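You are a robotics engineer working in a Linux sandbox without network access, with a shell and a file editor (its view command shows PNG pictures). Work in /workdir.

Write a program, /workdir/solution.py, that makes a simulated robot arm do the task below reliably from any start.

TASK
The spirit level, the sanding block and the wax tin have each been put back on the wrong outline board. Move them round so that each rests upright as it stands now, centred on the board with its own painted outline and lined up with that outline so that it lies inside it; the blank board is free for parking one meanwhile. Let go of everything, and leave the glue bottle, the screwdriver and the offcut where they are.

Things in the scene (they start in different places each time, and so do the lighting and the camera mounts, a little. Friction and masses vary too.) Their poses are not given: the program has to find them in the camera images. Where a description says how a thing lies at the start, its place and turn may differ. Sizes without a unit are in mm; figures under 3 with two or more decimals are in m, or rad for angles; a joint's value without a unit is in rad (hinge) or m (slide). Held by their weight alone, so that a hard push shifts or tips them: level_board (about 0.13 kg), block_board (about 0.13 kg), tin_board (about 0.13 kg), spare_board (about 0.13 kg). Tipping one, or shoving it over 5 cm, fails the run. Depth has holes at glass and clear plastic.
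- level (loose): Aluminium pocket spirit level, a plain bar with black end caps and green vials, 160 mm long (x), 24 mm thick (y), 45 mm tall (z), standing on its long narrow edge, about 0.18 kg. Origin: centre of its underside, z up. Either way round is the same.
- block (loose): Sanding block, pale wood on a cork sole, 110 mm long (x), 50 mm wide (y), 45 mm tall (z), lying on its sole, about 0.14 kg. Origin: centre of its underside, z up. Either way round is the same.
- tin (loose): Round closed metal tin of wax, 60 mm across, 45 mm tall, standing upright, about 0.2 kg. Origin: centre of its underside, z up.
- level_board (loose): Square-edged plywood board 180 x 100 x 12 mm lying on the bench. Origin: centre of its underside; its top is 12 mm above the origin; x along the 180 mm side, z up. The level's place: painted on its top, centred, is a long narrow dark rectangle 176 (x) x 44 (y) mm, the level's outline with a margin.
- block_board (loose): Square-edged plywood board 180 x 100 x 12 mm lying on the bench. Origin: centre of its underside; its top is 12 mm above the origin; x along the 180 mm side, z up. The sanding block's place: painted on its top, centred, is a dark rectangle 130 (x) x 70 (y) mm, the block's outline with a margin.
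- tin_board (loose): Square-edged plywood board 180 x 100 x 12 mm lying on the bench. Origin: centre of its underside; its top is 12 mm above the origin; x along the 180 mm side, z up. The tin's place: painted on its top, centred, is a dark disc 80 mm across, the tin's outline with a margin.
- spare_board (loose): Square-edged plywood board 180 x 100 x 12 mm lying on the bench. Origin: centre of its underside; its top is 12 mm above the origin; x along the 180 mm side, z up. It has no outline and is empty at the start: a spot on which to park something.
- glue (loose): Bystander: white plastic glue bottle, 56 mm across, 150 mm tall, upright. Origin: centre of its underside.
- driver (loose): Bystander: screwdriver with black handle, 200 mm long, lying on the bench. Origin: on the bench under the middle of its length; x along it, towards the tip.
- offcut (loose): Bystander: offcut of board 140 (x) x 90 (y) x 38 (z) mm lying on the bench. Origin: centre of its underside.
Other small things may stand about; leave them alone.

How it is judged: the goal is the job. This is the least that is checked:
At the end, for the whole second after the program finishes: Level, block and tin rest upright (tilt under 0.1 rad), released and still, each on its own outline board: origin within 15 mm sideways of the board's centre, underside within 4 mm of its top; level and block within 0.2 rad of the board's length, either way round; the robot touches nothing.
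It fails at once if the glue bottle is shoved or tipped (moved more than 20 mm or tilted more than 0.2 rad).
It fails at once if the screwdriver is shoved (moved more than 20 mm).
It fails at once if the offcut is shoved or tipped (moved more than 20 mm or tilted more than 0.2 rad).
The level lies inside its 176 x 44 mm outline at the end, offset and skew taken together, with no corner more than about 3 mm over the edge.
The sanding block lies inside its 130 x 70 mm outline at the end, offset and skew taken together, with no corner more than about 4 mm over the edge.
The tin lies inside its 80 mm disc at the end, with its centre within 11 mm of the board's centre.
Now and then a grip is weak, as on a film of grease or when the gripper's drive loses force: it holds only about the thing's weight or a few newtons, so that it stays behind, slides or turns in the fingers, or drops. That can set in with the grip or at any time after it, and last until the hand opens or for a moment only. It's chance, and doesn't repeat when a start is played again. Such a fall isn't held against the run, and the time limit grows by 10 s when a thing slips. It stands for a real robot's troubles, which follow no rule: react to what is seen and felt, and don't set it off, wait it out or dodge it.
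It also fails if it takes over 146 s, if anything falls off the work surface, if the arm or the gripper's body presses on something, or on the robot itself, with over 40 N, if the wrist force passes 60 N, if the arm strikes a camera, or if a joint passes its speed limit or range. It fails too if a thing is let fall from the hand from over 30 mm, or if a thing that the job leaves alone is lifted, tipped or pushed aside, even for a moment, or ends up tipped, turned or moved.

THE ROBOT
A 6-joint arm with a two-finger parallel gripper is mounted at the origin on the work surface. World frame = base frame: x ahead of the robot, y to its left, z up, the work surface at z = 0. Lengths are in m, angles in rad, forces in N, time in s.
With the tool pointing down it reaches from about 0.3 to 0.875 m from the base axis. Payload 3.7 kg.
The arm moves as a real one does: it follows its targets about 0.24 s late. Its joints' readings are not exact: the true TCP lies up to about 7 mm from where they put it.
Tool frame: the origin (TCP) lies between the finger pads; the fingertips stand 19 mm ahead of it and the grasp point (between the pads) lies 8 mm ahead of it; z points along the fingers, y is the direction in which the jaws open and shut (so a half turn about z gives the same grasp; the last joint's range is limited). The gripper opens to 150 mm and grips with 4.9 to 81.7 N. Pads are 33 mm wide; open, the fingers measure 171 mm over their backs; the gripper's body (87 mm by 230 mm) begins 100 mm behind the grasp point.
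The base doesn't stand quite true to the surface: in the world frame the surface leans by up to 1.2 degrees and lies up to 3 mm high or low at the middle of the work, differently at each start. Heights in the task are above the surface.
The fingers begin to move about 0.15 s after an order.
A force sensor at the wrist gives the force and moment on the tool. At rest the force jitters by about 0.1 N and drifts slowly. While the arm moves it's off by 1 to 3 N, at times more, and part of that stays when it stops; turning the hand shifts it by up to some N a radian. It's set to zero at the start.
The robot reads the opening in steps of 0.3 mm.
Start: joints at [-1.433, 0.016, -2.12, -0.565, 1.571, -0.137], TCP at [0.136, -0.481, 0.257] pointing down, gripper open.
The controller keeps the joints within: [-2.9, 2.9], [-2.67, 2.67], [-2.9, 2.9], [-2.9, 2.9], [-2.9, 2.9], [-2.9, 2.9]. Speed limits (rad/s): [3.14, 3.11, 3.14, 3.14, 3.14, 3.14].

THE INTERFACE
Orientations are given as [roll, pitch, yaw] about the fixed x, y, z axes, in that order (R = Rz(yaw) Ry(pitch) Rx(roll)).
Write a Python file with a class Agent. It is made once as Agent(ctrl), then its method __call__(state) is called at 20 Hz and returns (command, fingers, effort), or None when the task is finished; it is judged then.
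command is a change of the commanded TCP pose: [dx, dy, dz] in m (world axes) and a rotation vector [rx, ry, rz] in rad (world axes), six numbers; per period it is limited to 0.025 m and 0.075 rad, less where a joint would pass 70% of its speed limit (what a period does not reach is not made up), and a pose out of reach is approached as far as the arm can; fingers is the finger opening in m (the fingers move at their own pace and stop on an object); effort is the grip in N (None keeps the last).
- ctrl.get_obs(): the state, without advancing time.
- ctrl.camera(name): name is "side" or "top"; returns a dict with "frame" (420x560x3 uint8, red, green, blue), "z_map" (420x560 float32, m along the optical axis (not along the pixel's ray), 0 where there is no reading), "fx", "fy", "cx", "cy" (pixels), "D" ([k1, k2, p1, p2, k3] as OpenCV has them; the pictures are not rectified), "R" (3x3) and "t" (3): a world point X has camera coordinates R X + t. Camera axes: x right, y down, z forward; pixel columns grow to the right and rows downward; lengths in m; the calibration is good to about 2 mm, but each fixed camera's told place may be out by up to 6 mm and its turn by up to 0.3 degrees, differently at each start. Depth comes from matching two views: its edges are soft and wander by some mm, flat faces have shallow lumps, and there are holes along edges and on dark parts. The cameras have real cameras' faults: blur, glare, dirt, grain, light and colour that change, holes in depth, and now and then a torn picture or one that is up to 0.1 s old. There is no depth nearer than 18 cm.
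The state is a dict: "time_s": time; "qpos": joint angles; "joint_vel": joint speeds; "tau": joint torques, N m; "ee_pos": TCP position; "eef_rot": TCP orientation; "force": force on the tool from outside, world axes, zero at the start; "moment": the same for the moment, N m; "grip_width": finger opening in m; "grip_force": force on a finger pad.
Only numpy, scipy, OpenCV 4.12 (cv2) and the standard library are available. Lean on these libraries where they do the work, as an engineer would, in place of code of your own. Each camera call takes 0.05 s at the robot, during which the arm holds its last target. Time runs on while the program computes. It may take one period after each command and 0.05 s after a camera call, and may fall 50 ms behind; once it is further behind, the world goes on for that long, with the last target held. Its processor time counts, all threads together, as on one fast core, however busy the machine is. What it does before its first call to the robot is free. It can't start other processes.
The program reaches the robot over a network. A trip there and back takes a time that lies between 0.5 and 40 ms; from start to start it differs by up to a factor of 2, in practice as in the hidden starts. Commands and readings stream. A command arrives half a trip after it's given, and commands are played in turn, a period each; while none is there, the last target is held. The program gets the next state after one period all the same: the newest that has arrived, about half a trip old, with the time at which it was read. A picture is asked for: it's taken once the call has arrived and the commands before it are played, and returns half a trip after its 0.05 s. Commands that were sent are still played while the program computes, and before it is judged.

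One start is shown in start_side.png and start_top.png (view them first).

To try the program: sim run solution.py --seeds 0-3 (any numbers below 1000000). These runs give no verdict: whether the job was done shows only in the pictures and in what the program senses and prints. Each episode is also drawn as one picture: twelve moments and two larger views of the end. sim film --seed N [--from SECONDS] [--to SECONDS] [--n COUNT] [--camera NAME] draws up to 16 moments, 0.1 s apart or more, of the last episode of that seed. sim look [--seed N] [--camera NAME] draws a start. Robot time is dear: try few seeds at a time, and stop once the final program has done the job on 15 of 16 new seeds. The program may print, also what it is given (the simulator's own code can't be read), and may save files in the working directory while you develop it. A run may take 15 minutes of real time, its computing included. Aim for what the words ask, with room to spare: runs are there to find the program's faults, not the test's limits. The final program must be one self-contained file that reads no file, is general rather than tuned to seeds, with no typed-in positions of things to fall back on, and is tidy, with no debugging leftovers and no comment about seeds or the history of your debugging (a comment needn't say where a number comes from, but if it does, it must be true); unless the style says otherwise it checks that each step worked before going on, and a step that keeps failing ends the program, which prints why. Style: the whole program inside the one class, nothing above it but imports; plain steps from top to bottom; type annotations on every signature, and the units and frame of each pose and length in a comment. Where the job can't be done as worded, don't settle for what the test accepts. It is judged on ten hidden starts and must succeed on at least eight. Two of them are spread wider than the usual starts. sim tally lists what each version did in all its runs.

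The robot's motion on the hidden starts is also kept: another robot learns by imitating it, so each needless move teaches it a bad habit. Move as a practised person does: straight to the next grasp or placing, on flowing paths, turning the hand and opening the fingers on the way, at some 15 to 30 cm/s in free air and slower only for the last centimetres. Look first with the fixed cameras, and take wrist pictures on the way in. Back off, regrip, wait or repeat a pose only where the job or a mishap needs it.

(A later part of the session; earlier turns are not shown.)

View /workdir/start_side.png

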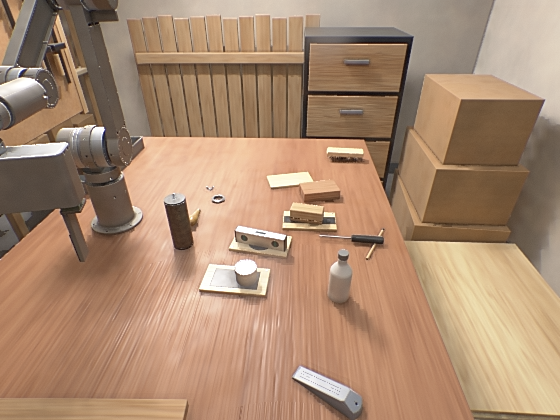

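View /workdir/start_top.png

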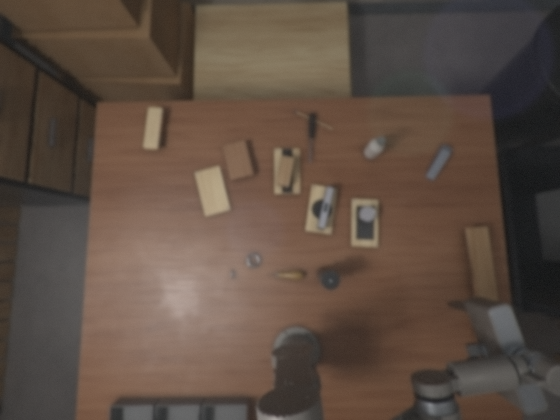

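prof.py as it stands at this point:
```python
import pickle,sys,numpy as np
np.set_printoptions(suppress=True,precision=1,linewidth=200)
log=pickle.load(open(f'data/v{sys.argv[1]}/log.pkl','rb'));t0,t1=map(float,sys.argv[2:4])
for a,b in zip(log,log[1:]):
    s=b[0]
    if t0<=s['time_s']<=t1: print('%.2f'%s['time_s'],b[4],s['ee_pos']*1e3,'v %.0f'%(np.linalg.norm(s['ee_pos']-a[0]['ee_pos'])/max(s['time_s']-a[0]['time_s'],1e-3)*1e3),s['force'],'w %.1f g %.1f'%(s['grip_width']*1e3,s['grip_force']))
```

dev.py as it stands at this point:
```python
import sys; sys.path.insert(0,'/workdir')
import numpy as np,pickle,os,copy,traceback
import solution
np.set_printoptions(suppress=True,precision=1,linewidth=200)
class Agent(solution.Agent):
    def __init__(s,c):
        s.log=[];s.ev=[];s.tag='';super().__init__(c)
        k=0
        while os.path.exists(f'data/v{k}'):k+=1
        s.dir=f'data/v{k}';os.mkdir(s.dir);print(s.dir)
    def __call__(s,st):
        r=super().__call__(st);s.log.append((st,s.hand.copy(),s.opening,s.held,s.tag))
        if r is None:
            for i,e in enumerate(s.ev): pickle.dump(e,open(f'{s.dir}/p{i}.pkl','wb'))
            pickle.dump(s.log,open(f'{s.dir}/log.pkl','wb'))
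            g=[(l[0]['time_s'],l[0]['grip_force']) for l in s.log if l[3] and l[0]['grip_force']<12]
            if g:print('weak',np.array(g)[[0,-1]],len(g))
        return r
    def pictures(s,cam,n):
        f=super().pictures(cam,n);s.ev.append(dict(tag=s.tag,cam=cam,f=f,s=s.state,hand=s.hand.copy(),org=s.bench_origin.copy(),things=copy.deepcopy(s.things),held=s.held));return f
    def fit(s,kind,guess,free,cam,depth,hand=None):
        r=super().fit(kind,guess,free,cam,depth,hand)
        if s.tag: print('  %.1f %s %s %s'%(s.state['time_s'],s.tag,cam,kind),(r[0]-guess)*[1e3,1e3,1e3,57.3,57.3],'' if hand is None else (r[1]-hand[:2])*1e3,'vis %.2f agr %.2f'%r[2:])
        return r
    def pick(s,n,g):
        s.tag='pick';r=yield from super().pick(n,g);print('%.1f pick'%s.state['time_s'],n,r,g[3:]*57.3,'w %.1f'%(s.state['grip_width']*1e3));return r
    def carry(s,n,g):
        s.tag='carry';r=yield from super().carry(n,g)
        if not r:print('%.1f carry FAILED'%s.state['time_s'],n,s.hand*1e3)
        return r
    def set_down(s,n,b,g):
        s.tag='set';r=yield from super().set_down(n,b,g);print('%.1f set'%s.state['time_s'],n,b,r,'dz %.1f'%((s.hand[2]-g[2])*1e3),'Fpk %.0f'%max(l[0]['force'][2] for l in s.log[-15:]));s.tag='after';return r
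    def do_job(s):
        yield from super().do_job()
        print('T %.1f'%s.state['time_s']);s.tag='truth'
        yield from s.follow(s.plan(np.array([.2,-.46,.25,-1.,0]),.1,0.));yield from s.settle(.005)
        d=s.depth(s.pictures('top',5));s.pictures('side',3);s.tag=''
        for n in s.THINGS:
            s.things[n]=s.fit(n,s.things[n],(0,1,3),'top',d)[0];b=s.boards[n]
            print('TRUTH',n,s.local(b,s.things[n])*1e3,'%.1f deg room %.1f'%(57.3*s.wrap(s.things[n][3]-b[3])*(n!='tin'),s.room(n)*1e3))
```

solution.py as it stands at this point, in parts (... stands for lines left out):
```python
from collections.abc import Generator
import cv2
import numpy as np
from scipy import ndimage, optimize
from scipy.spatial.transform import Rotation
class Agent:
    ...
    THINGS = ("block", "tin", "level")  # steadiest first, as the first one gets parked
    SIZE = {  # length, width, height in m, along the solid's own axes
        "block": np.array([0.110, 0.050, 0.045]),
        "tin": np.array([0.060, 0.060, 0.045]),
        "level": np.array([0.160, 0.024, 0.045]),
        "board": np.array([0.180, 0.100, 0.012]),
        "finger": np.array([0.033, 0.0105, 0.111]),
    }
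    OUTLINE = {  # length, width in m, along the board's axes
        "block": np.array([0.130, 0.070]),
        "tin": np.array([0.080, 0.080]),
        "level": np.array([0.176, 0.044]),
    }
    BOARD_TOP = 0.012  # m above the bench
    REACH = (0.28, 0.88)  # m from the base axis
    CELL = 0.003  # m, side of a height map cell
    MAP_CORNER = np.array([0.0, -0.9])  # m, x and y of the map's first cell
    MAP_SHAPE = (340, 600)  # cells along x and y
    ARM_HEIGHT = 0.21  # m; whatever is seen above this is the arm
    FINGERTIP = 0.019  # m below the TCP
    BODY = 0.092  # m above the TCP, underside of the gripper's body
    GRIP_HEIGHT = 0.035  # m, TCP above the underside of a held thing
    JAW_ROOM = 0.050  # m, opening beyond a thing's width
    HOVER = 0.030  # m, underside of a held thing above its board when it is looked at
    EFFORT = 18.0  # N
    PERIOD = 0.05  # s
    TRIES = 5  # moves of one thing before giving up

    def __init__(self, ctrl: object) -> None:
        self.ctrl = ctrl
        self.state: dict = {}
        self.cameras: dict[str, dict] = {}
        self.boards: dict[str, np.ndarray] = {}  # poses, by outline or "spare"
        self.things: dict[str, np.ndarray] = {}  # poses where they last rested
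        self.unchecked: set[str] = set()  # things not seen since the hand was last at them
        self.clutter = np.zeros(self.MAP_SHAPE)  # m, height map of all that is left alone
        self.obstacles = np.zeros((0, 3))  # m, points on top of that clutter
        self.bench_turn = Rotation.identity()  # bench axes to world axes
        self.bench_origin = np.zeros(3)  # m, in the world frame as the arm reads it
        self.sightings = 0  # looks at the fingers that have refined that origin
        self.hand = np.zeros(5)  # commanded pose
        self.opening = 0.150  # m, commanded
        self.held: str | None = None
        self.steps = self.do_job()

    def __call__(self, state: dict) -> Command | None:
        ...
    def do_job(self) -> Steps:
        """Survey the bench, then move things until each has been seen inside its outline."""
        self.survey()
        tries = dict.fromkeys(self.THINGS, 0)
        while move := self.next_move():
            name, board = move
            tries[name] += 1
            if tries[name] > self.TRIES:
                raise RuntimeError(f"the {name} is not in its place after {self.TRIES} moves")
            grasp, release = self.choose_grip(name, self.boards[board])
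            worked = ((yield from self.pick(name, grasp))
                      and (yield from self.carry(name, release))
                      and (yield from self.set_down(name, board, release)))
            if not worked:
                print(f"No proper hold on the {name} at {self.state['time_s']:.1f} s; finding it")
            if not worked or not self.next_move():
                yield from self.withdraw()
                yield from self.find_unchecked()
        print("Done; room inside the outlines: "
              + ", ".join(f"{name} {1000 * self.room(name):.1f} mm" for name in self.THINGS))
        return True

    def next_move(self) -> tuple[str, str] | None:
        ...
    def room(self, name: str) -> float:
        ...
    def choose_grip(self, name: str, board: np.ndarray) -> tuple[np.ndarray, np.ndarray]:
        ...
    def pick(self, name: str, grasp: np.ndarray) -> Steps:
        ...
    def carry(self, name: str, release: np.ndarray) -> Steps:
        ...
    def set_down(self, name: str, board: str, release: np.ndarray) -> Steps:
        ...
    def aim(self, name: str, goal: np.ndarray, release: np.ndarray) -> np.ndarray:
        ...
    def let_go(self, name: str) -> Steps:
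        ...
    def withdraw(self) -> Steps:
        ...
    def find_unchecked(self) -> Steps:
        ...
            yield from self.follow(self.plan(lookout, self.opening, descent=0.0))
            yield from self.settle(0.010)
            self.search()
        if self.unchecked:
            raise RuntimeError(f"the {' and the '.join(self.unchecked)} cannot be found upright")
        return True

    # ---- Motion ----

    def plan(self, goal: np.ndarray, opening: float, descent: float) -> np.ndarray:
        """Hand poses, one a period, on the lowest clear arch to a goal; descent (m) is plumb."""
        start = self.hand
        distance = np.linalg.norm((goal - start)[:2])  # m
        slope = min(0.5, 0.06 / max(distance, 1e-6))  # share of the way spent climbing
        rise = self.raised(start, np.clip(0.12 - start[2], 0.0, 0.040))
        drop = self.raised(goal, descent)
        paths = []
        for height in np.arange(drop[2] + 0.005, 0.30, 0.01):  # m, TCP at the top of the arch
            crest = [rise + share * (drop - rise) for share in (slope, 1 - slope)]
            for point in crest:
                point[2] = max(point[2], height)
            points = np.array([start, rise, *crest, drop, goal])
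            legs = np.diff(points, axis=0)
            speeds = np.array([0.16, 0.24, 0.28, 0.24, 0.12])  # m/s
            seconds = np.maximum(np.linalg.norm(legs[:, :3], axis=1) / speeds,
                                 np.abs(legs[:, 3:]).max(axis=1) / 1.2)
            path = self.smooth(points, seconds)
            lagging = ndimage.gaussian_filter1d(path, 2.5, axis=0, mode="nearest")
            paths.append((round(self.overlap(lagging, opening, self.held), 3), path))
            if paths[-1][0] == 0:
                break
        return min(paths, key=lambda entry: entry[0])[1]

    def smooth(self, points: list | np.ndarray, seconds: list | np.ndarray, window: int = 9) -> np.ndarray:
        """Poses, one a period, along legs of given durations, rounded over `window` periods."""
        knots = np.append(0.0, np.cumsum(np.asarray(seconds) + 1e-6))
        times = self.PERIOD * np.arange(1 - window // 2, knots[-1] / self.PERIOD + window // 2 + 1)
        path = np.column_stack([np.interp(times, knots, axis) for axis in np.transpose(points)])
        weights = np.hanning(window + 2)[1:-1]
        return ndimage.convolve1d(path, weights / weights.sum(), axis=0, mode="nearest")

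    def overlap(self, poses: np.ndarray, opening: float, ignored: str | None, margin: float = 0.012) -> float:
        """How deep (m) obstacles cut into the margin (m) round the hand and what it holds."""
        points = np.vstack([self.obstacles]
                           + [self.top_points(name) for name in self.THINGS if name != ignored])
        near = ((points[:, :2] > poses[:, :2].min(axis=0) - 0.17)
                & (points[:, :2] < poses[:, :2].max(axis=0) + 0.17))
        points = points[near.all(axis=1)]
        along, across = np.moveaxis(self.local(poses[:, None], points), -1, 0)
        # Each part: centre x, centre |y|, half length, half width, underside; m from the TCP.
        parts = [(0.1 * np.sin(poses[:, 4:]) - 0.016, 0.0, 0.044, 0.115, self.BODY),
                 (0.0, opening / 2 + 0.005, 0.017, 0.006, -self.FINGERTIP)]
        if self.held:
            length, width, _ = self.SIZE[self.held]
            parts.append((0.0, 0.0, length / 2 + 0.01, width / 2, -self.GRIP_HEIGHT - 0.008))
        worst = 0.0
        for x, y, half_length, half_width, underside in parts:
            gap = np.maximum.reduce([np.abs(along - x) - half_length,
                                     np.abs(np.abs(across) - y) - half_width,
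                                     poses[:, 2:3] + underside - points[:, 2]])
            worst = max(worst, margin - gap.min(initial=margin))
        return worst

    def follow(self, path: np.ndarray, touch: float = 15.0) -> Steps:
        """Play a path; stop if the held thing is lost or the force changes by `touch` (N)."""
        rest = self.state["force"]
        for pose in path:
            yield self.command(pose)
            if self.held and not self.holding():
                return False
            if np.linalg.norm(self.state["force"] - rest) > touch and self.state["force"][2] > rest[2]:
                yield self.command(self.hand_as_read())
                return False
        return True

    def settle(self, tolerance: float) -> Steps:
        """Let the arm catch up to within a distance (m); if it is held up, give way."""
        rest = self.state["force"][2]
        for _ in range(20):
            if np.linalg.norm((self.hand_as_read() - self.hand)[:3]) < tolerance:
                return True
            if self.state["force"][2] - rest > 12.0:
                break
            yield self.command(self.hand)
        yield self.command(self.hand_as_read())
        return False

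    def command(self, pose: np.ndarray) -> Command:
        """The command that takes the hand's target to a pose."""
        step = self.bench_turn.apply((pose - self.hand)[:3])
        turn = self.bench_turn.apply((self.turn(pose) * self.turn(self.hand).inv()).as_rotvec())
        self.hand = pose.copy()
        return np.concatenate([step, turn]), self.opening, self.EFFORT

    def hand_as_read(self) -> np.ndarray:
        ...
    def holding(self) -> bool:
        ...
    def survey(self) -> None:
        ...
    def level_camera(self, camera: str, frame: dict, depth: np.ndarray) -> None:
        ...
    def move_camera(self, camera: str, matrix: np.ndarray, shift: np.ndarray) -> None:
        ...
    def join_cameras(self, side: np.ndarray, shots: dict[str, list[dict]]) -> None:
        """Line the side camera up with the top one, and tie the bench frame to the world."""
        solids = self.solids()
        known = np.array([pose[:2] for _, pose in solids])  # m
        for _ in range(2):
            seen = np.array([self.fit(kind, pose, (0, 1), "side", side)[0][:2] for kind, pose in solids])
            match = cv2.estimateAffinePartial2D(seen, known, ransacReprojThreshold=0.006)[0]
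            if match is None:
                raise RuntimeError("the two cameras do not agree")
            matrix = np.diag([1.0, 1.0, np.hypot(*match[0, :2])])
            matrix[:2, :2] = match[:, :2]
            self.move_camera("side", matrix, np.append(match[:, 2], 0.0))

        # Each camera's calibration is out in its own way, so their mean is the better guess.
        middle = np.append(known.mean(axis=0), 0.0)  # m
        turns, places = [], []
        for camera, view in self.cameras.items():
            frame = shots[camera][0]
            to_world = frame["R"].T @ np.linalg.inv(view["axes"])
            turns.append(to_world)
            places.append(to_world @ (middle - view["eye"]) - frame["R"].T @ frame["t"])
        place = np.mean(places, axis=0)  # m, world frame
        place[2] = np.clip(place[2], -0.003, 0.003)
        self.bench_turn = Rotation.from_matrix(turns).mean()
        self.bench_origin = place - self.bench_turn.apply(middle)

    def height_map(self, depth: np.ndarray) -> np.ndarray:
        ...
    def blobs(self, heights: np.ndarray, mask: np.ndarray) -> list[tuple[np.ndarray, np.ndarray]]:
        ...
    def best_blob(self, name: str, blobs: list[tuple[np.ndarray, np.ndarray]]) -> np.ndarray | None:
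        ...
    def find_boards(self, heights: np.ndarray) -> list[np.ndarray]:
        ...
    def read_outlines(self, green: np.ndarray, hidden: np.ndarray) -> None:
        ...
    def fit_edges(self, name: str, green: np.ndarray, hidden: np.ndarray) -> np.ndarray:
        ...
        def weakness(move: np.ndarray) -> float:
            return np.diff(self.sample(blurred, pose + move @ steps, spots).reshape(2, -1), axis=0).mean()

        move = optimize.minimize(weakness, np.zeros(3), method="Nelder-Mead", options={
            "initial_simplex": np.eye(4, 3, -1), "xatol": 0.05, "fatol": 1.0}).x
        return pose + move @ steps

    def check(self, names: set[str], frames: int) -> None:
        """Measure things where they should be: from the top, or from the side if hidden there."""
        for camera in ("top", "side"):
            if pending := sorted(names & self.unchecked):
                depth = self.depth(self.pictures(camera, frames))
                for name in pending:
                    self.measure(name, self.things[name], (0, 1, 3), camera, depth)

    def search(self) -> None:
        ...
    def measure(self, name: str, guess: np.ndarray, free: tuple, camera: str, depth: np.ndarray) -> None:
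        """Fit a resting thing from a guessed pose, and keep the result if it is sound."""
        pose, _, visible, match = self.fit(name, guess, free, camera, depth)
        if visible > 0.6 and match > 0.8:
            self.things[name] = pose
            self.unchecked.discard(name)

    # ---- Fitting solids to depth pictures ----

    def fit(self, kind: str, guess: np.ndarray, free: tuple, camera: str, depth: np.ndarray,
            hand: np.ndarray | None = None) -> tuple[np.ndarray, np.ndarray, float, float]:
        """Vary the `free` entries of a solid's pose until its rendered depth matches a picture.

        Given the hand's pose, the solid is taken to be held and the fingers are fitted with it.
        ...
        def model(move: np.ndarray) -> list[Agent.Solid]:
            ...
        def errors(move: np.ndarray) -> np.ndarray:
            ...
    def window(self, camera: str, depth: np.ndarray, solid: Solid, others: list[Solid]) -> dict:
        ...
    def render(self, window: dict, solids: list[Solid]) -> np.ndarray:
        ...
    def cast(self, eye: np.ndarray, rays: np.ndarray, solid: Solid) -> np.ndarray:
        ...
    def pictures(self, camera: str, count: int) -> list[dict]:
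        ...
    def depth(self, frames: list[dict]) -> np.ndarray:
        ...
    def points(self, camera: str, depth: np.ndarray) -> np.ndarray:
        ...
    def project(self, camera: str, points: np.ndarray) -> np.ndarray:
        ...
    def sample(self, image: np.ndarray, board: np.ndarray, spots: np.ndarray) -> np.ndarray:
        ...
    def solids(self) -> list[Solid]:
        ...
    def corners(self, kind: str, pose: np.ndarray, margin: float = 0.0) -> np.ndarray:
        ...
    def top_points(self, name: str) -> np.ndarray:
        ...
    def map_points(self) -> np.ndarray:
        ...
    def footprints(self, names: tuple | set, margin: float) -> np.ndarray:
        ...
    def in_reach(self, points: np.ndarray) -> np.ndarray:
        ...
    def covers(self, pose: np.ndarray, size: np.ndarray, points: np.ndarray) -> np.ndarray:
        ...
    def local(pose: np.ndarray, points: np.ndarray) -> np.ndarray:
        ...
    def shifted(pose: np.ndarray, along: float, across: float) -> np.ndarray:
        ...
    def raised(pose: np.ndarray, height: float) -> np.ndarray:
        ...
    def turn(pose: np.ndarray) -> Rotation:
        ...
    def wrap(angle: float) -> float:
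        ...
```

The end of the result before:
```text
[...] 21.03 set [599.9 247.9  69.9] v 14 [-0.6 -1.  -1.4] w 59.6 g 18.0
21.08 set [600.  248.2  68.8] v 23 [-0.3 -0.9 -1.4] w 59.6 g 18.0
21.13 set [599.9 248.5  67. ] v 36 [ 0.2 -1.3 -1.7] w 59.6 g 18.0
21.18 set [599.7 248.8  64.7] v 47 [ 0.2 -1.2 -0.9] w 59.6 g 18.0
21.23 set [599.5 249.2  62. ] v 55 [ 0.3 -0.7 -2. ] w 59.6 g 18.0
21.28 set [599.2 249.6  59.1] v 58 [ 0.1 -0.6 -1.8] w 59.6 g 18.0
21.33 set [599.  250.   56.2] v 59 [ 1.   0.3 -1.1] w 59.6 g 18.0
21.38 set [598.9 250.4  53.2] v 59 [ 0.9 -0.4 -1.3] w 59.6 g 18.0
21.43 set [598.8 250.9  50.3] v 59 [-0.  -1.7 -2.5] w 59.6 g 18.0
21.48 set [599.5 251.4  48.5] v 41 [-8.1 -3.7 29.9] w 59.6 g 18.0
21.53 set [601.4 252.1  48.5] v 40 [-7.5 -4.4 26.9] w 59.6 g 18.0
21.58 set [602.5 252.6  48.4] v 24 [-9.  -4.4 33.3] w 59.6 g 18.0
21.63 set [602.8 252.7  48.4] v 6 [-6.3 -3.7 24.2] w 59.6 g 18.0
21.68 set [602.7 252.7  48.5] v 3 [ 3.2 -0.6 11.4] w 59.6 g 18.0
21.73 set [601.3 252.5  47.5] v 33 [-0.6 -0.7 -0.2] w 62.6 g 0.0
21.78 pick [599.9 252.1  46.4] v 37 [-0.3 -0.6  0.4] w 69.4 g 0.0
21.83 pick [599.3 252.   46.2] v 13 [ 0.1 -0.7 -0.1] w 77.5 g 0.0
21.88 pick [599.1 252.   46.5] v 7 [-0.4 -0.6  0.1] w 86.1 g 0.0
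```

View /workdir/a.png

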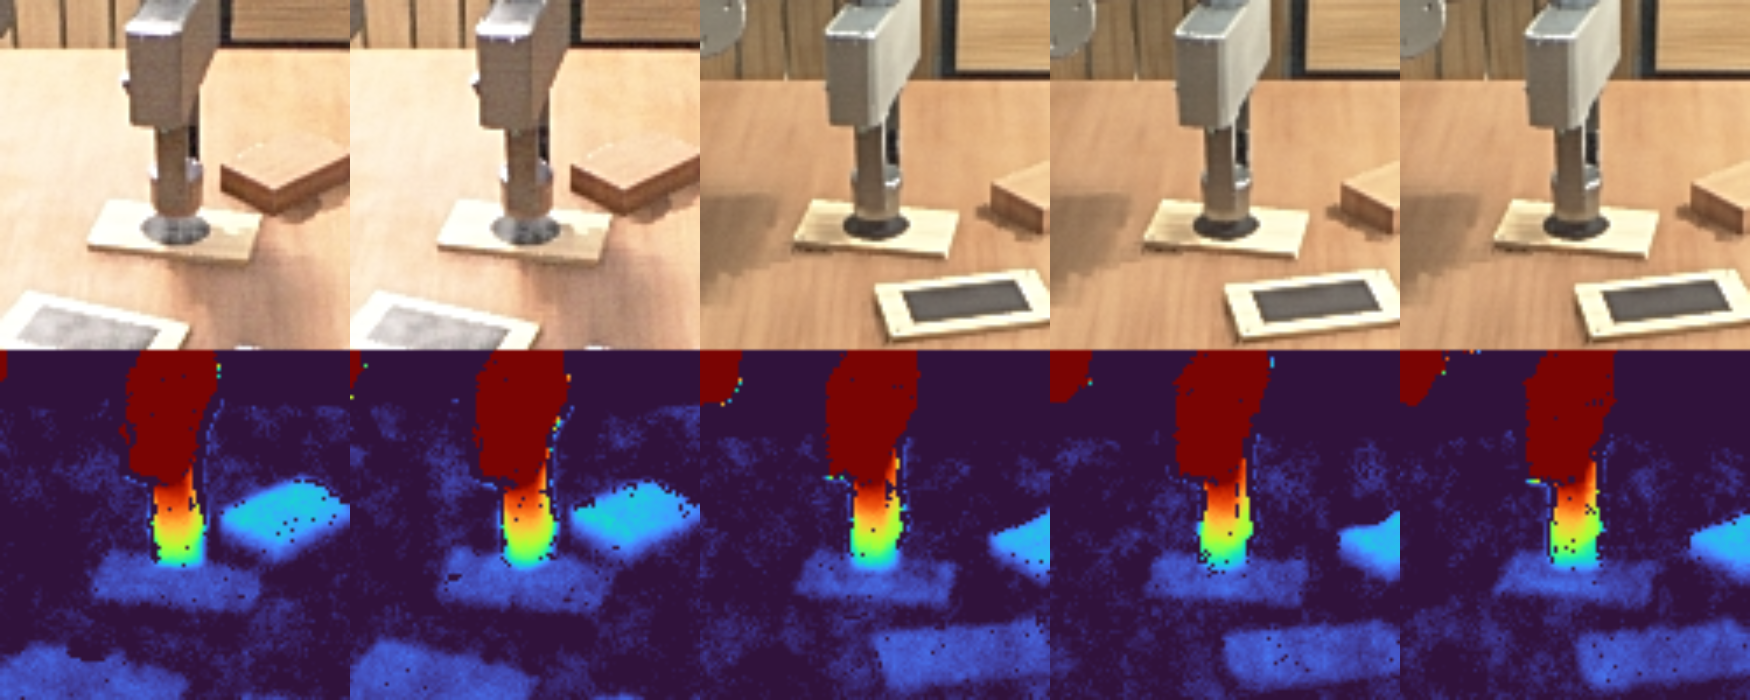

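```bash
cd /workdir; python3 - <<'E'
s=open('solution.py').read()
def sub(a,b,new):
    global s
    i=s.index(a);j=s.index(b,i);s=s[:i]+new+s[j:]
def rep(a,b):
    global s
    assert s.count(a)==1,(a,s.count(a));s=s.replace(a,b)
rep("""    PERIOD = 0.05  # s
""","""    BASE_BIAS = 0.008  # rad by which the arm's readings are turned about its base axis
    PERIOD = 0.05  # s
""")
rep("""        self.sightings = 0  # looks at the fingers that have refined that origin
        self.hand = np.zeros(5)  # commanded pose
        self.opening = 0.150  # m, commanded
""","""        self.doubt = np.eye(2) * 0.004 ** 2  # m^2, covariance of that origin's x and y
        self.hand = np.zeros(5)  # commanded pose
        self.grasp = np.zeros(5)  # the hand's pose when it last closed
        self.opening = 0.150  # m, commanded
        self.effort = self.EFFORT  # N, commanded
""")
sub("            worked = ((yield","        print(\"Done","""            worked = ((yield from self.reach(name, grasp))
                      and (yield from self.carry(name, release))
                      and (yield from self.set_down(name, board, release)))
            if not worked:
                print(f"No proper hold on the {name} at {self.state['time_s']:.1f} s; finding it")
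                self.held, self.opening = None, self.SIZE[name][1] + self.JAW_ROOM
            if not worked or not self.next_move():
                yield from self.step_back_and_look()
""")
sub("    def pick(","    # ---- Motion",'''    def reach(self, name: str, grasp: np.ndarray) -> Steps:
        """Bring the open fingers down round a thing, setting their opening on the way."""
        opening = self.SIZE[name][1] + self.JAW_ROOM
        path = self.plan(grasp, opening, descent=0.040)
        clear = np.argmax(path[:, 2] > self.BOARD_TOP + self.GRIP_HEIGHT + 0.035)
        self.unchecked.add(name)
        if not (yield from self.follow(path[:clear])):
            return False
        self.opening = opening
        return (yield from self.follow(path[clear:])) and (yield from self.settle(0.006))

    def close_on(self, name: str) -> Steps:
        """Close the fingers on a thing, and use the moment to check the earlier placings."""
        self.opening, self.effort, self.grasp = 0.0, self.EFFORT, self.hand.copy()
        yield self.command(self.hand)
        self.check_placed(self.unchecked - {name})
        for _ in range(20):
            yield self.command(self.hand)
            if self.state["grip_force"] > 0.8 * self.EFFORT:
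                break
        if abs(self.state["grip_width"] - self.SIZE[name][1]) < 0.003:
            self.held = name
            return True
        yield from self.let_go(name)
        return False

    def carry(self, name: str, release: np.ndarray) -> Steps:
        """Grip a thing and carry it to above its board; if it lifts weakly, grip it afresh."""
        hover = self.raised(release, self.HOVER)
        for _ in range(3):
            if not (yield from self.close_on(name)):
                return False
            path = self.plan(hover, self.SIZE[name][1], descent=0.020)
            lift = np.count_nonzero(np.linalg.norm((path - self.hand)[:, :2], axis=1) < 0.012)
            if (yield from self.follow(path[:lift], firm=True)):
                break
            if not self.holding():
                return False
            print(f"Weak grip on the {name} at {self.state['time_s']:.1f} s; gripping afresh")
            yield from self.follow(self.smooth([self.hand, self.grasp], [0.3], window=1), touch=8.0)
            yield from self.settle(0.004)
            yield from self.let_go(name)
        else:
            raise RuntimeError(f"the grip on the {name} stays weak")
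        if (yield from self.follow(path[lift:])):
            return True
        if not self.holding():
            return False
        if (yield from self.follow(self.plan(hover, self.SIZE[name][1], descent=0.020))):
            return True
        if self.holding():
            raise RuntimeError(f"the way is blocked for the {name}")
        return False

    def set_down(self, name: str, board: str, release: np.ndarray) -> Steps:
        """See how the thing sits in the hand, centre it, lower it until it touches and let go."""
        for _ in range(5):
            yield self.command(self.raised(self.hand, -0.002))
        goal = np.array([*self.boards[board][:2], self.BOARD_TOP, release[3], 0.0])
        release = self.aim(name, goal)
        near = self.raised(release, 0.005)
        floor = np.array([*release[:2], self.BOARD_TOP + self.GRIP_HEIGHT - 0.012, *release[3:]])
        seconds = [max(np.linalg.norm((near - self.hand)[:3]) / 0.06, abs(near[4] - self.hand[4]) / 0.6),
                   (near[2] - floor[2]) / 0.012]
        yield from self.follow(self.smooth([self.hand, near, floor], seconds, window=1), touch=3.5)
        if not self.holding():
            return False
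        yield from self.let_go(name)
        self.things[name] = goal
        return True

    def aim(self, name: str, goal: np.ndarray) -> np.ndarray:
        """The hand's pose that rests the held thing on a goal, after a look from the side."""
        before = self.hand_as_read()
        depth = self.depth(self.pictures("side", 2))
        hand = (before + self.hand_as_read()) / 2
        along = self.local(self.grasp, self.things[name])[0]  # m, the thing's centre from the TCP
        height, pitch = self.GRIP_HEIGHT, 0.0  # m, TCP above its underside; rad, its own pitch
        guess = self.shifted(hand - [0, 0, height, 0, hand[4]], along, 0.0)
        seen, jaws, visible, match = self.fit(name, guess, (0, 1, 2, 4), "side", depth, hand)
        if abs(seen[4]) * self.SIZE[name][0] / 2 < 0.008:  # too little pitch to tell from noise
            seen[4] = 0.0
            seen, jaws, visible, match = self.fit(name, seen, (0, 1, 2), "side", depth, hand)
        if visible > 0.3 and match > 0.8:
            # A small surprise is mostly the camera's noise; a large one means the thing has slid.
            surprise = self.local(guess, seen)[0]  # m
            along += surprise * np.clip(abs(surprise) / 0.015, 0.35, 1.0)
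            height, pitch = max(height, hand[2] - seen[2]), seen[4]
            error = self.local(hand, jaws)  # m
            shift = self.correct_hand(hand[3], error[0], noise=0.003)
            shift += self.correct_hand(hand[3] + np.pi / 2, error[1], noise=0.005)
            along -= self.local(hand, hand + shift)[0]
        lean = np.clip(hand[4] - pitch, -0.35, 0.35)
        offset = self.turn(np.array([0, 0, 0, goal[3], lean - hand[4]])).apply([-along, 0, height])
        return np.array([*(goal[:3] + offset), goal[3], lean])

    def let_go(self, name: str) -> Steps:
        """Open the fingers until they are clear of the thing."""
        self.held, self.opening = None, self.SIZE[name][1] + self.JAW_ROOM
        for _ in range(30):
            yield self.command(self.hand)
            if self.state["grip_width"] > self.SIZE[name][1] + 0.006:
                return True
        raise RuntimeError("the fingers do not open")

    def step_back_and_look(self) -> Steps:
        """Draw the arm out of the top camera's way and see every thing that was moved."""
        bearing = np.arctan2(self.hand[1], self.hand[0])  # rad about the base axis
        back = max(np.hypot(*self.hand[:2]) - 0.2, 0.32)  # m from it
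        for radius, azimuth in ((back, bearing), (0.45, bearing - np.copysign(0.7, bearing)), (0.5, -1.3)):
            yaw = np.clip(self.hand[3], azimuth - 0.6, azimuth + 0.6)
            lookout = np.array([radius * np.cos(azimuth), radius * np.sin(azimuth), 0.16, yaw, 0.0])
            while self.overlap(lookout[None], self.opening, None, margin=0.03) > 0:
                lookout[2] += 0.01
            yield from self.follow(self.plan(lookout, self.opening, descent=0.0))
            yield from self.settle(0.020)
            self.search()
            if not self.unchecked:
                return True
        raise RuntimeError(f"the {' and the '.join(sorted(self.unchecked))} cannot be found upright")

    def correct_hand(self, direction: float, error: float, noise: float) -> np.ndarray:
        """Weigh in a sighting of the hand `error` (m) off along a direction (rad): a Kalman step.

        `noise` (m) is the sighting's spread. Returns the shift (m) given to the hand's pose.
        """
        unit = np.array([np.cos(direction), np.sin(direction)])
        gain = self.doubt @ unit / (unit @ self.doubt @ unit + noise ** 2)
        self.doubt -= np.outer(gain, unit @ self.doubt)
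        shift = np.append(gain * error, np.zeros(3))
        self.bench_origin -= self.bench_turn.apply(shift[:3])
        self.hand, self.grasp = self.hand + shift, self.grasp + shift
        return shift

''')
rep("""np.arange(drop[2] + 0.005, 0.30, 0.01)""","""np.arange(min(rise[2], drop[2]) + 0.005, 0.30, 0.01)""")
rep("""            paths.append((round(self.overlap(lagging, opening, self.held), 3), path))
""","""            openings = np.where(np.arange(len(path)) < len(path) / 2, max(self.opening, 0), opening)
            paths.append((round(self.overlap(lagging, openings[:, None], self.held), 3), path))
""".replace("max(self.opening, 0)","self.opening or opening"))
rep("""poses: np.ndarray, opening: float, ignored: str | None, margin: float = 0.012) -> float:""","""poses: np.ndarray, opening: float | np.ndarray, ignored: str | None,
                margin: float = 0.012) -> float:""")
sub("    def follow(","    def settle(",'''    def follow(self, path: np.ndarray, touch: float = 12.0, firm: bool = False) -> Steps:
        """Play a path. Stop if the held thing is lost, if the force changes by `touch` (N),
        or, with `firm`, if the grip weakens; otherwise answer a weak grip by squeezing harder.
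        """
        rest = self.state["force"]
        for pose in path:
            yield self.command(pose)
            if self.held and self.state["grip_force"] < 0.8 * self.EFFORT:
                if firm or not self.holding():
                    return False
                self.effort = 2 * self.EFFORT
            if np.linalg.norm(self.state["force"] - rest) > touch and self.state["force"][2] > rest[2]:
                yield self.command(self.hand_as_read())
                return False
        return True

''')
rep("self.opening, self.EFFORT\n","self.opening, self.effort\n")
rep("""        place = np.mean(places, axis=0)  # m, world frame
""","""        bias = Rotation.from_euler("z", self.BASE_BIAS)
        place = bias.apply(np.mean(places, axis=0))  # m, world frame as the arm reads it
""")
rep("self.bench_turn = Rotation.from_matrix(turns).mean()","self.bench_turn = bias * Rotation.from_matrix(turns).mean()")
sub("    def check(","    # ---- Fitting",'''    def check_placed(self, names: set[str]) -> None:
        """Measure things that were put down, unless the arm hides them from the top camera."""
        if not names:
            return
        depth = self.depth(self.pictures("top", 2))
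        for name in sorted(names):
            meant = self.things[name]
            if self.measure(name, meant, (0, 1, 3), depth) and len(names) == 1:
                # The jaws centre what they hold, so a miss across them is the hand's own error.
                across = np.clip(self.local(meant, self.things[name])[1], -0.008, 0.008)  # m
                self.correct_hand(meant[3] + np.pi / 2, across, noise=0.002)

    def search(self) -> None:
        """Measure the unchecked things where they should be, or else wherever they have got to."""
        depth = self.depth(self.pictures("top", 3))
        for name in sorted(self.unchecked):
            self.measure(name, self.things[name], (0, 1, 3), depth)
        if not self.unchecked:
            return
        heights = self.height_map(depth)
        known = (self.footprints(set(self.THINGS) - self.unchecked, 0.008)
                 | (heights < ndimage.maximum_filter(self.clutter, 3) + 0.010))
        blobs = self.blobs(heights, (heights > 0.032) & ~known)
        for name in sorted(self.unchecked):
            pose = self.best_blob(name, blobs)
            if pose is not None:
                self.measure(name, pose, (0, 1, 2, 3, 4), depth)

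    def measure(self, name: str, guess: np.ndarray, free: tuple, depth: np.ndarray) -> bool:
        """Fit a resting thing to a top depth picture, and keep the result if it is sound."""
        pose, _, visible, match = self.fit(name, guess, free, "top", depth)
        if visible < 0.7 or match < 0.85:
            return False
        self.things[name] = pose
        self.unchecked.discard(name)
        return True

''')
open('solution.py','w').write(s)
s=open('dev.py').read()
rep("""    def pick(s,n,g):
        s.tag='pick';r=yield from super().pick(n,g);print('%.1f pick'%s.state['time_s'],n,r,g[3:]*57.3,'w %.1f'%(s.state['grip_width']*1e3));return r
""","""    def reach(s,n,g):
        s.tag='pick';r=yield from super().reach(n,g);print('%.1f reach'%s.state['time_s'],n,r,g[3:]*57.3);return r
""")
rep("if s.tag: print","if s.tag and VERB: print");rep("class Agent","VERB=1\nclass Agent")
open('dev.py','w').write(s)
E
sim run dev.py --seeds 7-12
```

```text
seed 7: ran (36.78 s, 0.58 s of it while the program computed)
  peaks (forces smoothed over 0.04 s; joint_speed as a share of its limit): {'wrist_N': 13.59, 'joint_speed': 0.23}
  printed:
    data/v10
    3.7 reach block True [-10.4   0. ]
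      6.1 set side block [ 0.4 -2.6  0.1  0.   1.2] [-2.2 -2.2] vis 0.80 agr 1.00
      6.1 set side block [ 0.5 -0.2 -0.4  0.   0. ] [-2.2 -2.3] vis 0.81 agr 1.00
    7.4 set block spare True dz 0.2 Fpk 5
    10.9 reach level True [-15.9   0. ]
      11.1 carry top block [-1.2 -1.8  0.  -0.4  0. ]  vis 1.00 agr 1.00
      14.4 set side level [ 0.7  0.4 -0.   0.   0.3] [-1.1  0.7] vis 0.92 agr 1.00
      14.4 set side level [ 0.  -0.6  0.2  0.   0. ] [-1.   0.1] vis 0.92 agr 1.00
    15.7 set level level True dz 1.2 Fpk 14
    18.0 reach tin True [-10.5   0. ]
      18.2 carry top level [ 0.8 -2.7  0.  -0.3  0. ]  vis 0.96 agr 1.00
      20.5 set side tin [-4.9 -1.8 11.2  0.  10.6] [-1.6 -2.4] vis 0.87 agr 0.99
      20.5 set side tin [ 3.8  3.3 -6.1  0.   0. ] [-1.8  1.6] vis 0.89 agr 1.00
    21.7 set tin tin True dz 0.9 Fpk 11
    25.2 reach block True [-8.4  0. ]
      25.4 carry top tin [1.  2.9 0.  0.  0. ]  vis 0.99 agr 1.00
      28.8 set side block [ 1.6  2.8 -2.9  0.  -0.6] [-1.2  2.2] vis 0.94 agr 0.98
      28.8 set side block [-0.2  0.5 -0.3  0.   0. ] [-1.3  2.7] vis 0.90 agr 0.98
    30.3 set block block True dz -0.2 Fpk 12
      32.0 after top block [-2.6 -0.6  0.  -0.3  0. ]  vis 1.00 agr 1.00
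    Done; room inside the outlines: block 7.2 mm, tin 6.9 mm, level 6.7 mm
    T 32.0
    TRUTH block [-2.8 -0.6] -0.6 deg room 6.9
    TRUTH tin [0.8 2.2] -0.0 deg room 7.6
    TRUTH level [ 1.6 -1.8] -0.4 deg room 6.3
seed 8: ran (38.1 s, 0.54 s of it while the program computed)
  peaks (forces smoothed over 0.04 s; joint_speed as a share of its limit): {'wrist_N': 19.27, 'joint_speed': 0.23}
  printed:
    data/v11
    3.5 reach block True [11.6  0. ]
      7.3 set side block [ 2.1 -6.6  1.2  0.   0. ] [-1.5 -6.9] vis 0.84 agr 0.98
      7.3 set side block [-0.6  2.7 -1.   0.   0. ] [-1.9 -4.2] vis 0.88 agr 0.99
    8.6 set block spare True dz 1.3 Fpk 18
    12.4 reach level True [-17.7   0. ]
      12.6 carry top block [ 5.5 -4.6  0.   0.6  0. ]  vis 1.00 agr 0.99
      14.9 set side level [-0.9 -1.1  0.9  0.   0.4] [ 1.7 -0.6] vis 0.89 agr 1.00
      14.9 set side level [ 0.2  0.3 -0.2  0.   0. ] [ 1.4 -0.4] vis 0.89 agr 1.00
    16.1 set level level True dz 1.4 Fpk 20
    18.4 reach tin True [11.4  0. ]
      18.6 carry top level [ 2.2 -1.3  0.  -0.7  0. ]  vis 0.96 agr 1.00
      21.9 set side tin [-3.2  3.9  0.5  0.   1.3] [0.6 4.7] vis 0.49 agr 0.97
      21.9 set side tin [ 0.6 -0.2  1.2  0.   0. ] [0.7 4.4] vis 0.47 agr 0.98
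    23.2 set tin tin True dz 0.6 Fpk 15
    27.0 reach block True [4.9 0. ]
      27.2 carry top tin [-0.2 -1.7  0.   0.   0. ]  vis 1.00 agr 1.00
      30.5 set side block [-5.3  2.4 -3.4  0.   2.5] [-2.2  2.1] vis 0.93 agr 1.00
      30.5 set side block [1.  0.5 0.4 0.  0. ] [-2.7  2.7] vis 0.92 agr 1.00
    31.9 set block block True dz 0.5 Fpk 11
      33.6 after top block [-1.5 -0.9  0.  -0.8  0. ]  vis 1.00 agr 1.00
    Done; room inside the outlines: block 8.2 mm, tin 8.3 mm, level 6.0 mm
    T 33.6
    TRUTH block [-0.6 -0.5] 1.1 deg room 8.5
    TRUTH tin [ 0.9 -1.5] 0.0 deg room 8.3
    TRUTH level [ 1.4 -2. ] -0.5 deg room 6.5
seed 9: stopped at 0.00 s: the program stopped with an error, or used up its computing time (0.0 s)
  peaks (forces smoothed over 0.04 s; joint_speed as a share of its limit): {'wrist_N': 0.0, 'joint_speed': 0.0}
  printed:
    Traceback (most recent call last):
      File "/workdir/dev.py", line 11, in __init__
        s.dir=f'data/v{k}';os.mkdir(s.dir);print(s.dir)
                           ~~~~~~~~^^^^^^^
    FileExistsError: [Errno 17] File exists: 'data/v9'
seed 10: ran (36.54 s, 0.54 s of it while the program computed)
  peaks (forces smoothed over 0.04 s; joint_speed as a share of its limit): {'wrist_N': 15.83, 'joint_speed': 0.37}
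  printed:
    data/v9
    4.5 reach block True [-10.8  17.2]
    Weak grip on the block at 5.2 s; gripping afresh
      8.8 set side block [-0.8 10.8 -5.3  0.  -0.4] [-6.1  5.5] vis 0.96 agr 1.00
      8.8 set side block [ 0.6 -2.9  2.2  0.   0. ] [-6.9  1.2] vis 0.96 agr 0.99
    10.2 set block spare True dz 1.5 Fpk 9
    13.3 reach level True [1.6 0. ]
      13.5 carry top block [-0.2 -0.   0.   0.1  0. ]  vis 1.00 agr 1.00
      16.1 set side level [ 0.4  5.8 -1.4  0.  -1. ] [4.1 4.9] vis 0.94 agr 0.99
      16.1 set side level [-0.   0.2 -0.   0.   0. ] [4.1 5.1] vis 0.94 agr 1.00
    17.3 set level level True dz 1.6 Fpk 11
    19.3 reach tin True [-14.7   0. ]
      19.4 carry top level [ 3.7  1.9  0.  -1.5  0. ]  vis 0.96 agr 1.00
      22.3 set side tin [ 1.9  5.1  1.4  0.  -3.9] [2.2 5. ] vis 0.94 agr 0.96
      22.3 set side tin [ 0.4  9.2 -5.2  0.   0. ] [ 1.1 14.6] vis 0.93 agr 0.82
    23.9 set tin tin True dz -0.4 Fpk 14
    27.0 reach block True [45.3 17.2]
      27.2 carry top tin [1.2 0.7 0.  0.  0. ]  vis 1.00 agr 1.00
      29.4 set side block [ 0.4  1.1 -2.5  0.   0.2] [-6.  -0.4] vis 0.95 agr 1.00
      29.4 set side block [0.1 0.1 0.1 0.  0. ] [-5.9 -0.3] vis 0.94 agr 1.00
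    30.8 set block block True dz 0.6 Fpk 16
      32.5 after top block [ 2.8 -2.5  0.  -1.4  0. ]  vis 1.00 agr 1.00
    Done; room inside the outlines: block 5.6 mm, tin 8.6 mm, level 4.6 mm
    T 32.5
    TRUTH block [ 1.6 -3.4] -2.0 deg room 4.7
    TRUTH tin [1.6 0.6] -0.0 deg room 8.3
    TRUTH level [2.7 2.1] -0.8 deg room 5.1
    weak [[5.2 8.3]
     [5.5 5.2]] 7
seed 11: ran (37.45 s, 0.61 s of it while the program computed)
  peaks (forces smoothed over 0.04 s; joint_speed as a share of its limit): {'wrist_N': 22.48, 'joint_speed': 0.36}
  printed:
    data/v12
    4.2 reach block True [-27.3   0. ]
      7.1 set side block [-1.6 -3.3 -1.5  0.   0.3] [-1.4 -3.2] vis 0.83 agr 0.99
      7.1 set side block [ 0.2  0.3 -0.3  0.   0. ] [-1.5 -3.1] vis 0.84 agr 0.99
    8.5 set block spare True dz 1.3 Fpk 23
    11.3 reach level True [-6.7  0. ]
      11.4 carry top block [-0.3 -5.   0.  -1.5  0. ]  vis 0.99 agr 1.00
      14.3 set side level [-3.4  3.2  0.4  0.   0.5] [-2.9  3. ] vis 0.92 agr 1.00
      14.3 set side level [ 0.3 -0.3  0.1  0.   0. ] [-3.1  2.9] vis 0.92 agr 1.00
    15.6 set level level True dz 0.7 Fpk 10
    18.7 reach tin True [-18.9   0. ]
      18.9 carry top level [ 0.6 -0.6  0.  -0.8  0. ]  vis 0.97 agr 1.00
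      21.1 set side tin [ 1.3  6.3 -2.2  0.  -1.7] [-1.5  7.3] vis 0.97 agr 0.98
      21.1 set side tin [-2.  -5.4  2.9  0.   0. ] [-0.6  0.9] vis 0.91 agr 0.97
    22.4 set tin tin True dz 1.0 Fpk 15
    25.3 reach block True [15.5  0. ]
      25.4 carry top tin [2.2 0.2 0.  0.  0. ]  vis 1.00 agr 1.00
      29.3 set side block [-4.1  4.8 -3.   0.   1.3] [-1.7  4.2] vis 0.92 agr 0.98
      29.3 set side block [ 0.1 -3.4  0.9  0.   0. ] [-0.9  0.6] vis 0.92 agr 0.96
    30.7 set block block True dz 0.1 Fpk 16
      32.5 after top block [ 1.6 -1.2  0.  -1.6  0. ]  vis 1.00 agr 1.00
    Done; room inside the outlines: block 7.4 mm, tin 7.8 mm, level 7.1 mm
    T 32.5
    TRUTH block [ 1.5 -0.6] -1.4 deg room 8.0
    TRUTH tin [3.  1.6] -0.0 deg room 6.6
    TRUTH level [ 1.2 -0.2] -0.2 deg room 6.7
seed 12: ran (38.14 s, 0.53 s of it while the program computed)
  peaks (forces smoothed over 0.04 s; joint_speed as a share of its limit): {'wrist_N': 16.48, 'joint_speed': 0.39}
  printed:
    data/v13
    4.1 reach block True [-4.7  0. ]
      6.8 set side block [0.5 0.4 1.  0.  1.1] [-1.6 -0.3] vis 0.95 agr 1.00
      6.8 set side block [0.2 0.1 0.1 0.  0. ] [-1.5 -0.2] vis 0.95 agr 1.00
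    8.1 set block spare True dz 0.8 Fpk 17
    11.0 reach level True [10.9  0. ]
      11.2 carry top block [ 1.6  2.6  0.  -1.2  0. ]  vis 1.00 agr 1.00
      13.6 set side level [-0.2  0.2  0.5  0.   0.3] [-1.1  0.4] vis 0.89 agr 1.00
      13.6 set side level [ 0.  -0.1 -0.   0.   0. ] [-1.1  0.3] vis 0.90 agr 1.00
    15.0 set level level True dz -0.0 Fpk 12
    18.4 reach tin True [-13.   0.]
      18.6 carry top level [ 3.7 -1.   0.  -0.1  0. ]  vis 0.98 agr 1.00
      22.7 set side tin [-1.8 -0.2 -0.4  0.   7.2] [ 1.7 -1. ] vis 0.86 agr 1.00
      22.7 set side tin [ 3.  -0.4 -0.   0.   0. ] [ 1.8 -0.7] vis 0.86 agr 1.00
    23.9 set tin tin True dz 2.2 Fpk 15
    26.7 reach block True [15.4  0. ]
      26.9 carry top tin [ 2.8 -3.4  0.   0.   0. ]  vis 1.00 agr 1.00
      29.7 set side block [-1.   2.3 -1.5  0.   1.4] [-2.6  2.7] vis 0.96 agr 1.00
      29.7 set side block [0.3 0.  0.  0.  0. ] [-2.6  2.9] vis 0.96 agr 1.00
    31.0 set block block True dz 0.8 Fpk 16
      32.8 after top block [-0.5  1.3  0.  -0.2  0. ]  vis 1.00 agr 1.00
    Done; room inside the outlines: block 8.7 mm, tin 5.6 mm, level 4.1 mm
    T 32.8
    TRUTH block [-1.3  0.7] -1.4 deg room 7.9
    TRUTH tin [ 3.  -3.5] -0.0 deg room 5.4
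    TRUTH level [ 3.6 -0.9] -0.6 deg room 4.3
seed 7 drawn, picture: /workdir/pics/film_29_7.png
seed 8 drawn, picture: /workdir/pics/film_29_8.png
seed 10 drawn, picture: /workdir/pics/film_29_10.png
seed 11 drawn, picture: /workdir/pics/film_29_11.png
seed 12 drawn, picture: /workdir/pics/film_29_12.png
6 run
```

View /workdir/pics/film_29_10.png

```bash
cd /workdir; python3 prof.py 9 4.4 6.9; sim tally
```

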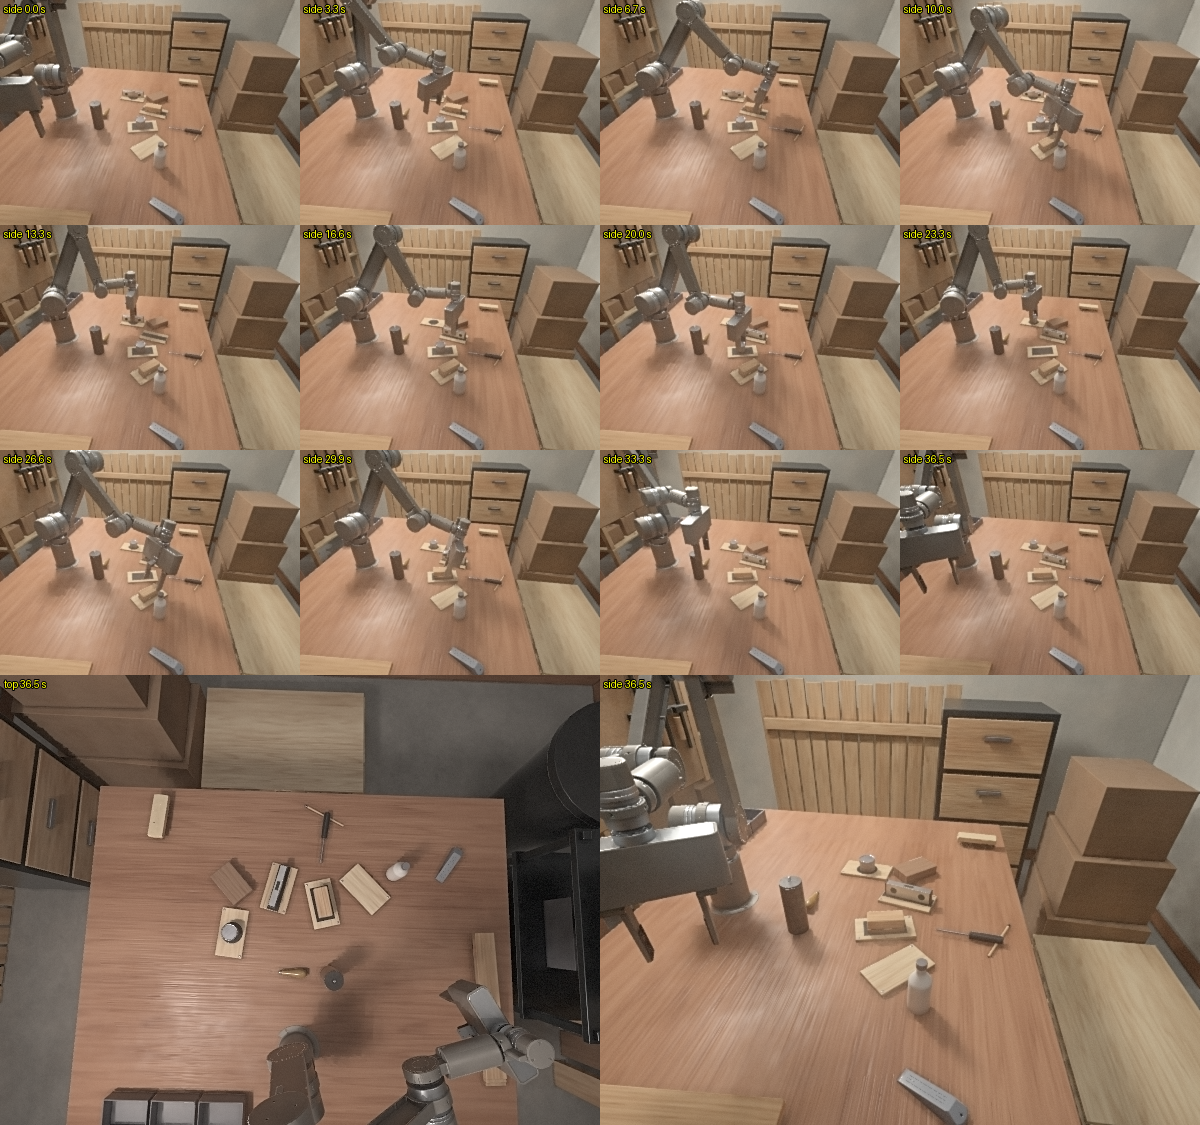

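```text
4.43 pick [605.1  87.8  57.9] v 66 [ 0.3 -1.5 -0.4] w 100.1 g 0.0
4.48 pick [605.6  88.   55.6] v 48 [-0.7 -1.1 -0.4] w 100.1 g 0.0
4.53 carry [606.   88.2  53.9] v 34 [-0.5 -1.1 -0. ] w 100.1 g 0.0
4.58 carry [606.2  88.3  52.8] v 23 [ 0.  -1.2 -0. ] w 100.1 g 0.0
4.63 carry [606.3  88.4  52. ] v 16 [ 0.  -1.   0.1] w 100.1 g 0.0
4.68 carry [606.4  88.5  51.5] v 11 [-0.3 -0.8 -0.2] w 100.1 g 0.0
4.73 carry [606.4  88.6  51.1] v 8 [ 0.1 -0.9 -0.1] w 97.1 g 0.0
4.78 carry [606.5  88.7  50.8] v 6 [-0.4 -0.6 -0.3] w 90.3 g 0.0
4.83 carry [606.4  88.7  50.6] v 5 [-0.  -0.6  0.5] w 82.2 g 0.0
4.88 carry [606.4  88.8  50.4] v 4 [-0.  -0.4 -0.1] w 73.6 g 0.0
4.93 carry [606.4  88.8  50.2] v 3 [-0.  -0.7 -0. ] w 65.0 g 0.0
4.98 carry [606.3  88.9  50.1] v 3 [-0.2 -0.6 -0.2] w 56.0 g 0.0
5.03 carry [606.3  88.9  50. ] v 2 [-1.  -0.9  1.8] w 50.7 g 17.7
5.08 carry [606.3  88.9  50. ] v 0 [-1.  -0.8  2.1] w 50.7 g 17.7
5.13 carry [606.3  88.9  50. ] v 0 [-0.9 -0.9  2.1] w 50.7 g 17.7
5.18 carry [606.3  88.9  50. ] v 0 [-1.1 -1.   2.2] w 50.7 g 17.7
5.23 carry [606.3  89.   50. ] v 2 [-0.5  0.  -0.1] w 50.1 g 8.3
5.28 carry [606.3  89.   50. ] v 0 [ 0.4 -0.8 -0.1] w 50.1 g 5.5
5.33 carry [605.8  89.   50.1] v 10 [ 0.5 -1.1 -0.6] w 50.1 g 5.2
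5.38 carry [605.3  89.   50.5] v 13 [ 0.2 -0.7 -0.9] w 50.1 g 5.2
5.43 carry [605.3  89.   51.2] v 14 [-0.1 -0.6 -0.8] w 50.1 g 5.2
5.48 carry [605.6  89.   51.8] v 13 [ 0.1 -0.6 -0.3] w 50.1 g 5.2
5.53 carry [605.8  89.   51.9] v 5 [-0.1 -0.6 -0.4] w 50.1 g 5.2
5.58 carry [605.8  89.   51.9] v 0 [-0.2 -0.7 -0.3] w 50.1 g 5.2
5.63 carry [605.9  89.   51.9] v 2 [-0.1 -0.5 -0.3] w 50.1 g 5.2
5.68 carry [606.3  89.   51.9] v 8 [-0.2 -0.9  0.3] w 50.1 g 5.2
5.73 carry [606.6  89.   51.7] v 7 [-0.1 -0.9  0.6] w 50.1 g 5.2
5.78 carry [606.7  89.   51.3] v 7 [ 0.3 -0.7 -0.1] w 52.7 g 0.0
5.83 carry [606.8  89.   51. ] v 7 [ 0.2 -0.9  0.1] w 59.6 g 0.0
5.88 carry [606.7  89.   50.7] v 6 [ 0.  -0.4 -0.1] w 67.6 g 0.0
5.93 carry [606.6  89.   50.4] v 6 [ 0.1 -0.3  0.1] w 76.3 g 0.0
5.98 carry [606.5  89.   50.2] v 5 [-0.  -0.3  0.1] w 85.2 g 0.0
6.03 carry [606.4  89.   50. ] v 3 [ 0.2 -0.4  0.1] w 88.2 g 0.0
6.08 carry [606.3  89.   49.9] v 3 [-0.  -0.5 -0. ] w 83.4 g 0.0
6.13 carry [606.3  89.   49.8] v 1 [ 0.1 -0.8 -0.1] w 76.0 g 0.0
6.18 carry [606.3  89.   49.8] v 1 [-0.1 -0.8  0.1] w 67.6 g 0.0
6.23 carry [606.3  89.   49.8] v 1 [-0.  -0.8 -0. ] w 59.0 g 0.0
6.28 carry [606.2  89.   49.7] v 1 [ 0.3 -1.5 -0.2] w 50.4 g 0.8
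6.33 carry [606.3  89.   49.7] v 1 [-0.3 -0.4  0.6] w 50.1 g 18.0
6.38 carry [606.3  89.   49.7] v 0 [-0.2 -0.5  0.7] w 50.1 g 18.0
6.43 carry [606.3  89.   49.7] v 0 [-0.3 -0.5  0.9] w 50.1 g 18.0
6.48 carry [606.3  89.   49.7] v 0 [-0.2 -0.3  0.6] w 50.1 g 18.0
6.53 carry [606.3  89.   49.7] v 0 [-0.4 -0.3  0.7] w 50.1 g 18.0
6.58 carry [606.2  89.   49.7] v 1 [ 0.6 -0.2 -0.7] w 50.1 g 18.0
6.63 carry [605.5  88.9  49.9] v 14 [ 0.7 -0.2 -1.7] w 50.1 g 18.0
6.68 carry [604.7  88.9  51. ] v 28 [ 0.4 -1.5 -2.5] w 50.1 g 18.0
6.73 carry [604.4  88.9  53.7] v 54 [-0.1 -0.7 -2.3] w 50.1 g 18.0
6.78 carry [604.7  88.8  58. ] v 86 [ 0.1 -1.1 -1.3] w 50.1 g 18.0
6.83 carry [605.3  88.5  63.5] v 112 [-0.2 -0.1 -0.9] w 50.1 g 18.0
6.88 carry [606.   87.3  69.9] v 130 [ 0.1 -0.  -0.9] w 50.1 g 18.0
version 1, dump.py: 1 runs, on seeds 0; peak wrist force 0 N, highest fall 0 mm, largest shift of a thing to be left alone 0 mm
version 2, dump.py: 11 runs, on seeds 1-11; peak wrist force 0 N, highest fall 0 mm, largest shift of a thing to be left alone 0 mm
version 3, exp1.py: 2 runs, on seeds 0-1; peak wrist force 46 N, highest fall 0 mm, largest shift of a thing to be left alone 0 mm
version 4, dev.py: 3 runs, on seeds 0-2; peak wrist force 32 N, highest fall 0 mm, largest shift of a thing to be left alone 0 mm
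version 5, dev.py: 6 runs, on seeds 3-8; peak wrist force 40 N, highest fall 2 mm, largest shift of a thing to be left alone 0 mm
version 6, dev.py: 6 runs, on seeds 7-12; peak wrist force 22 N, highest fall 0 mm, largest shift of a thing to be left alone 0 mm
The program as it stands hasn't run.
```

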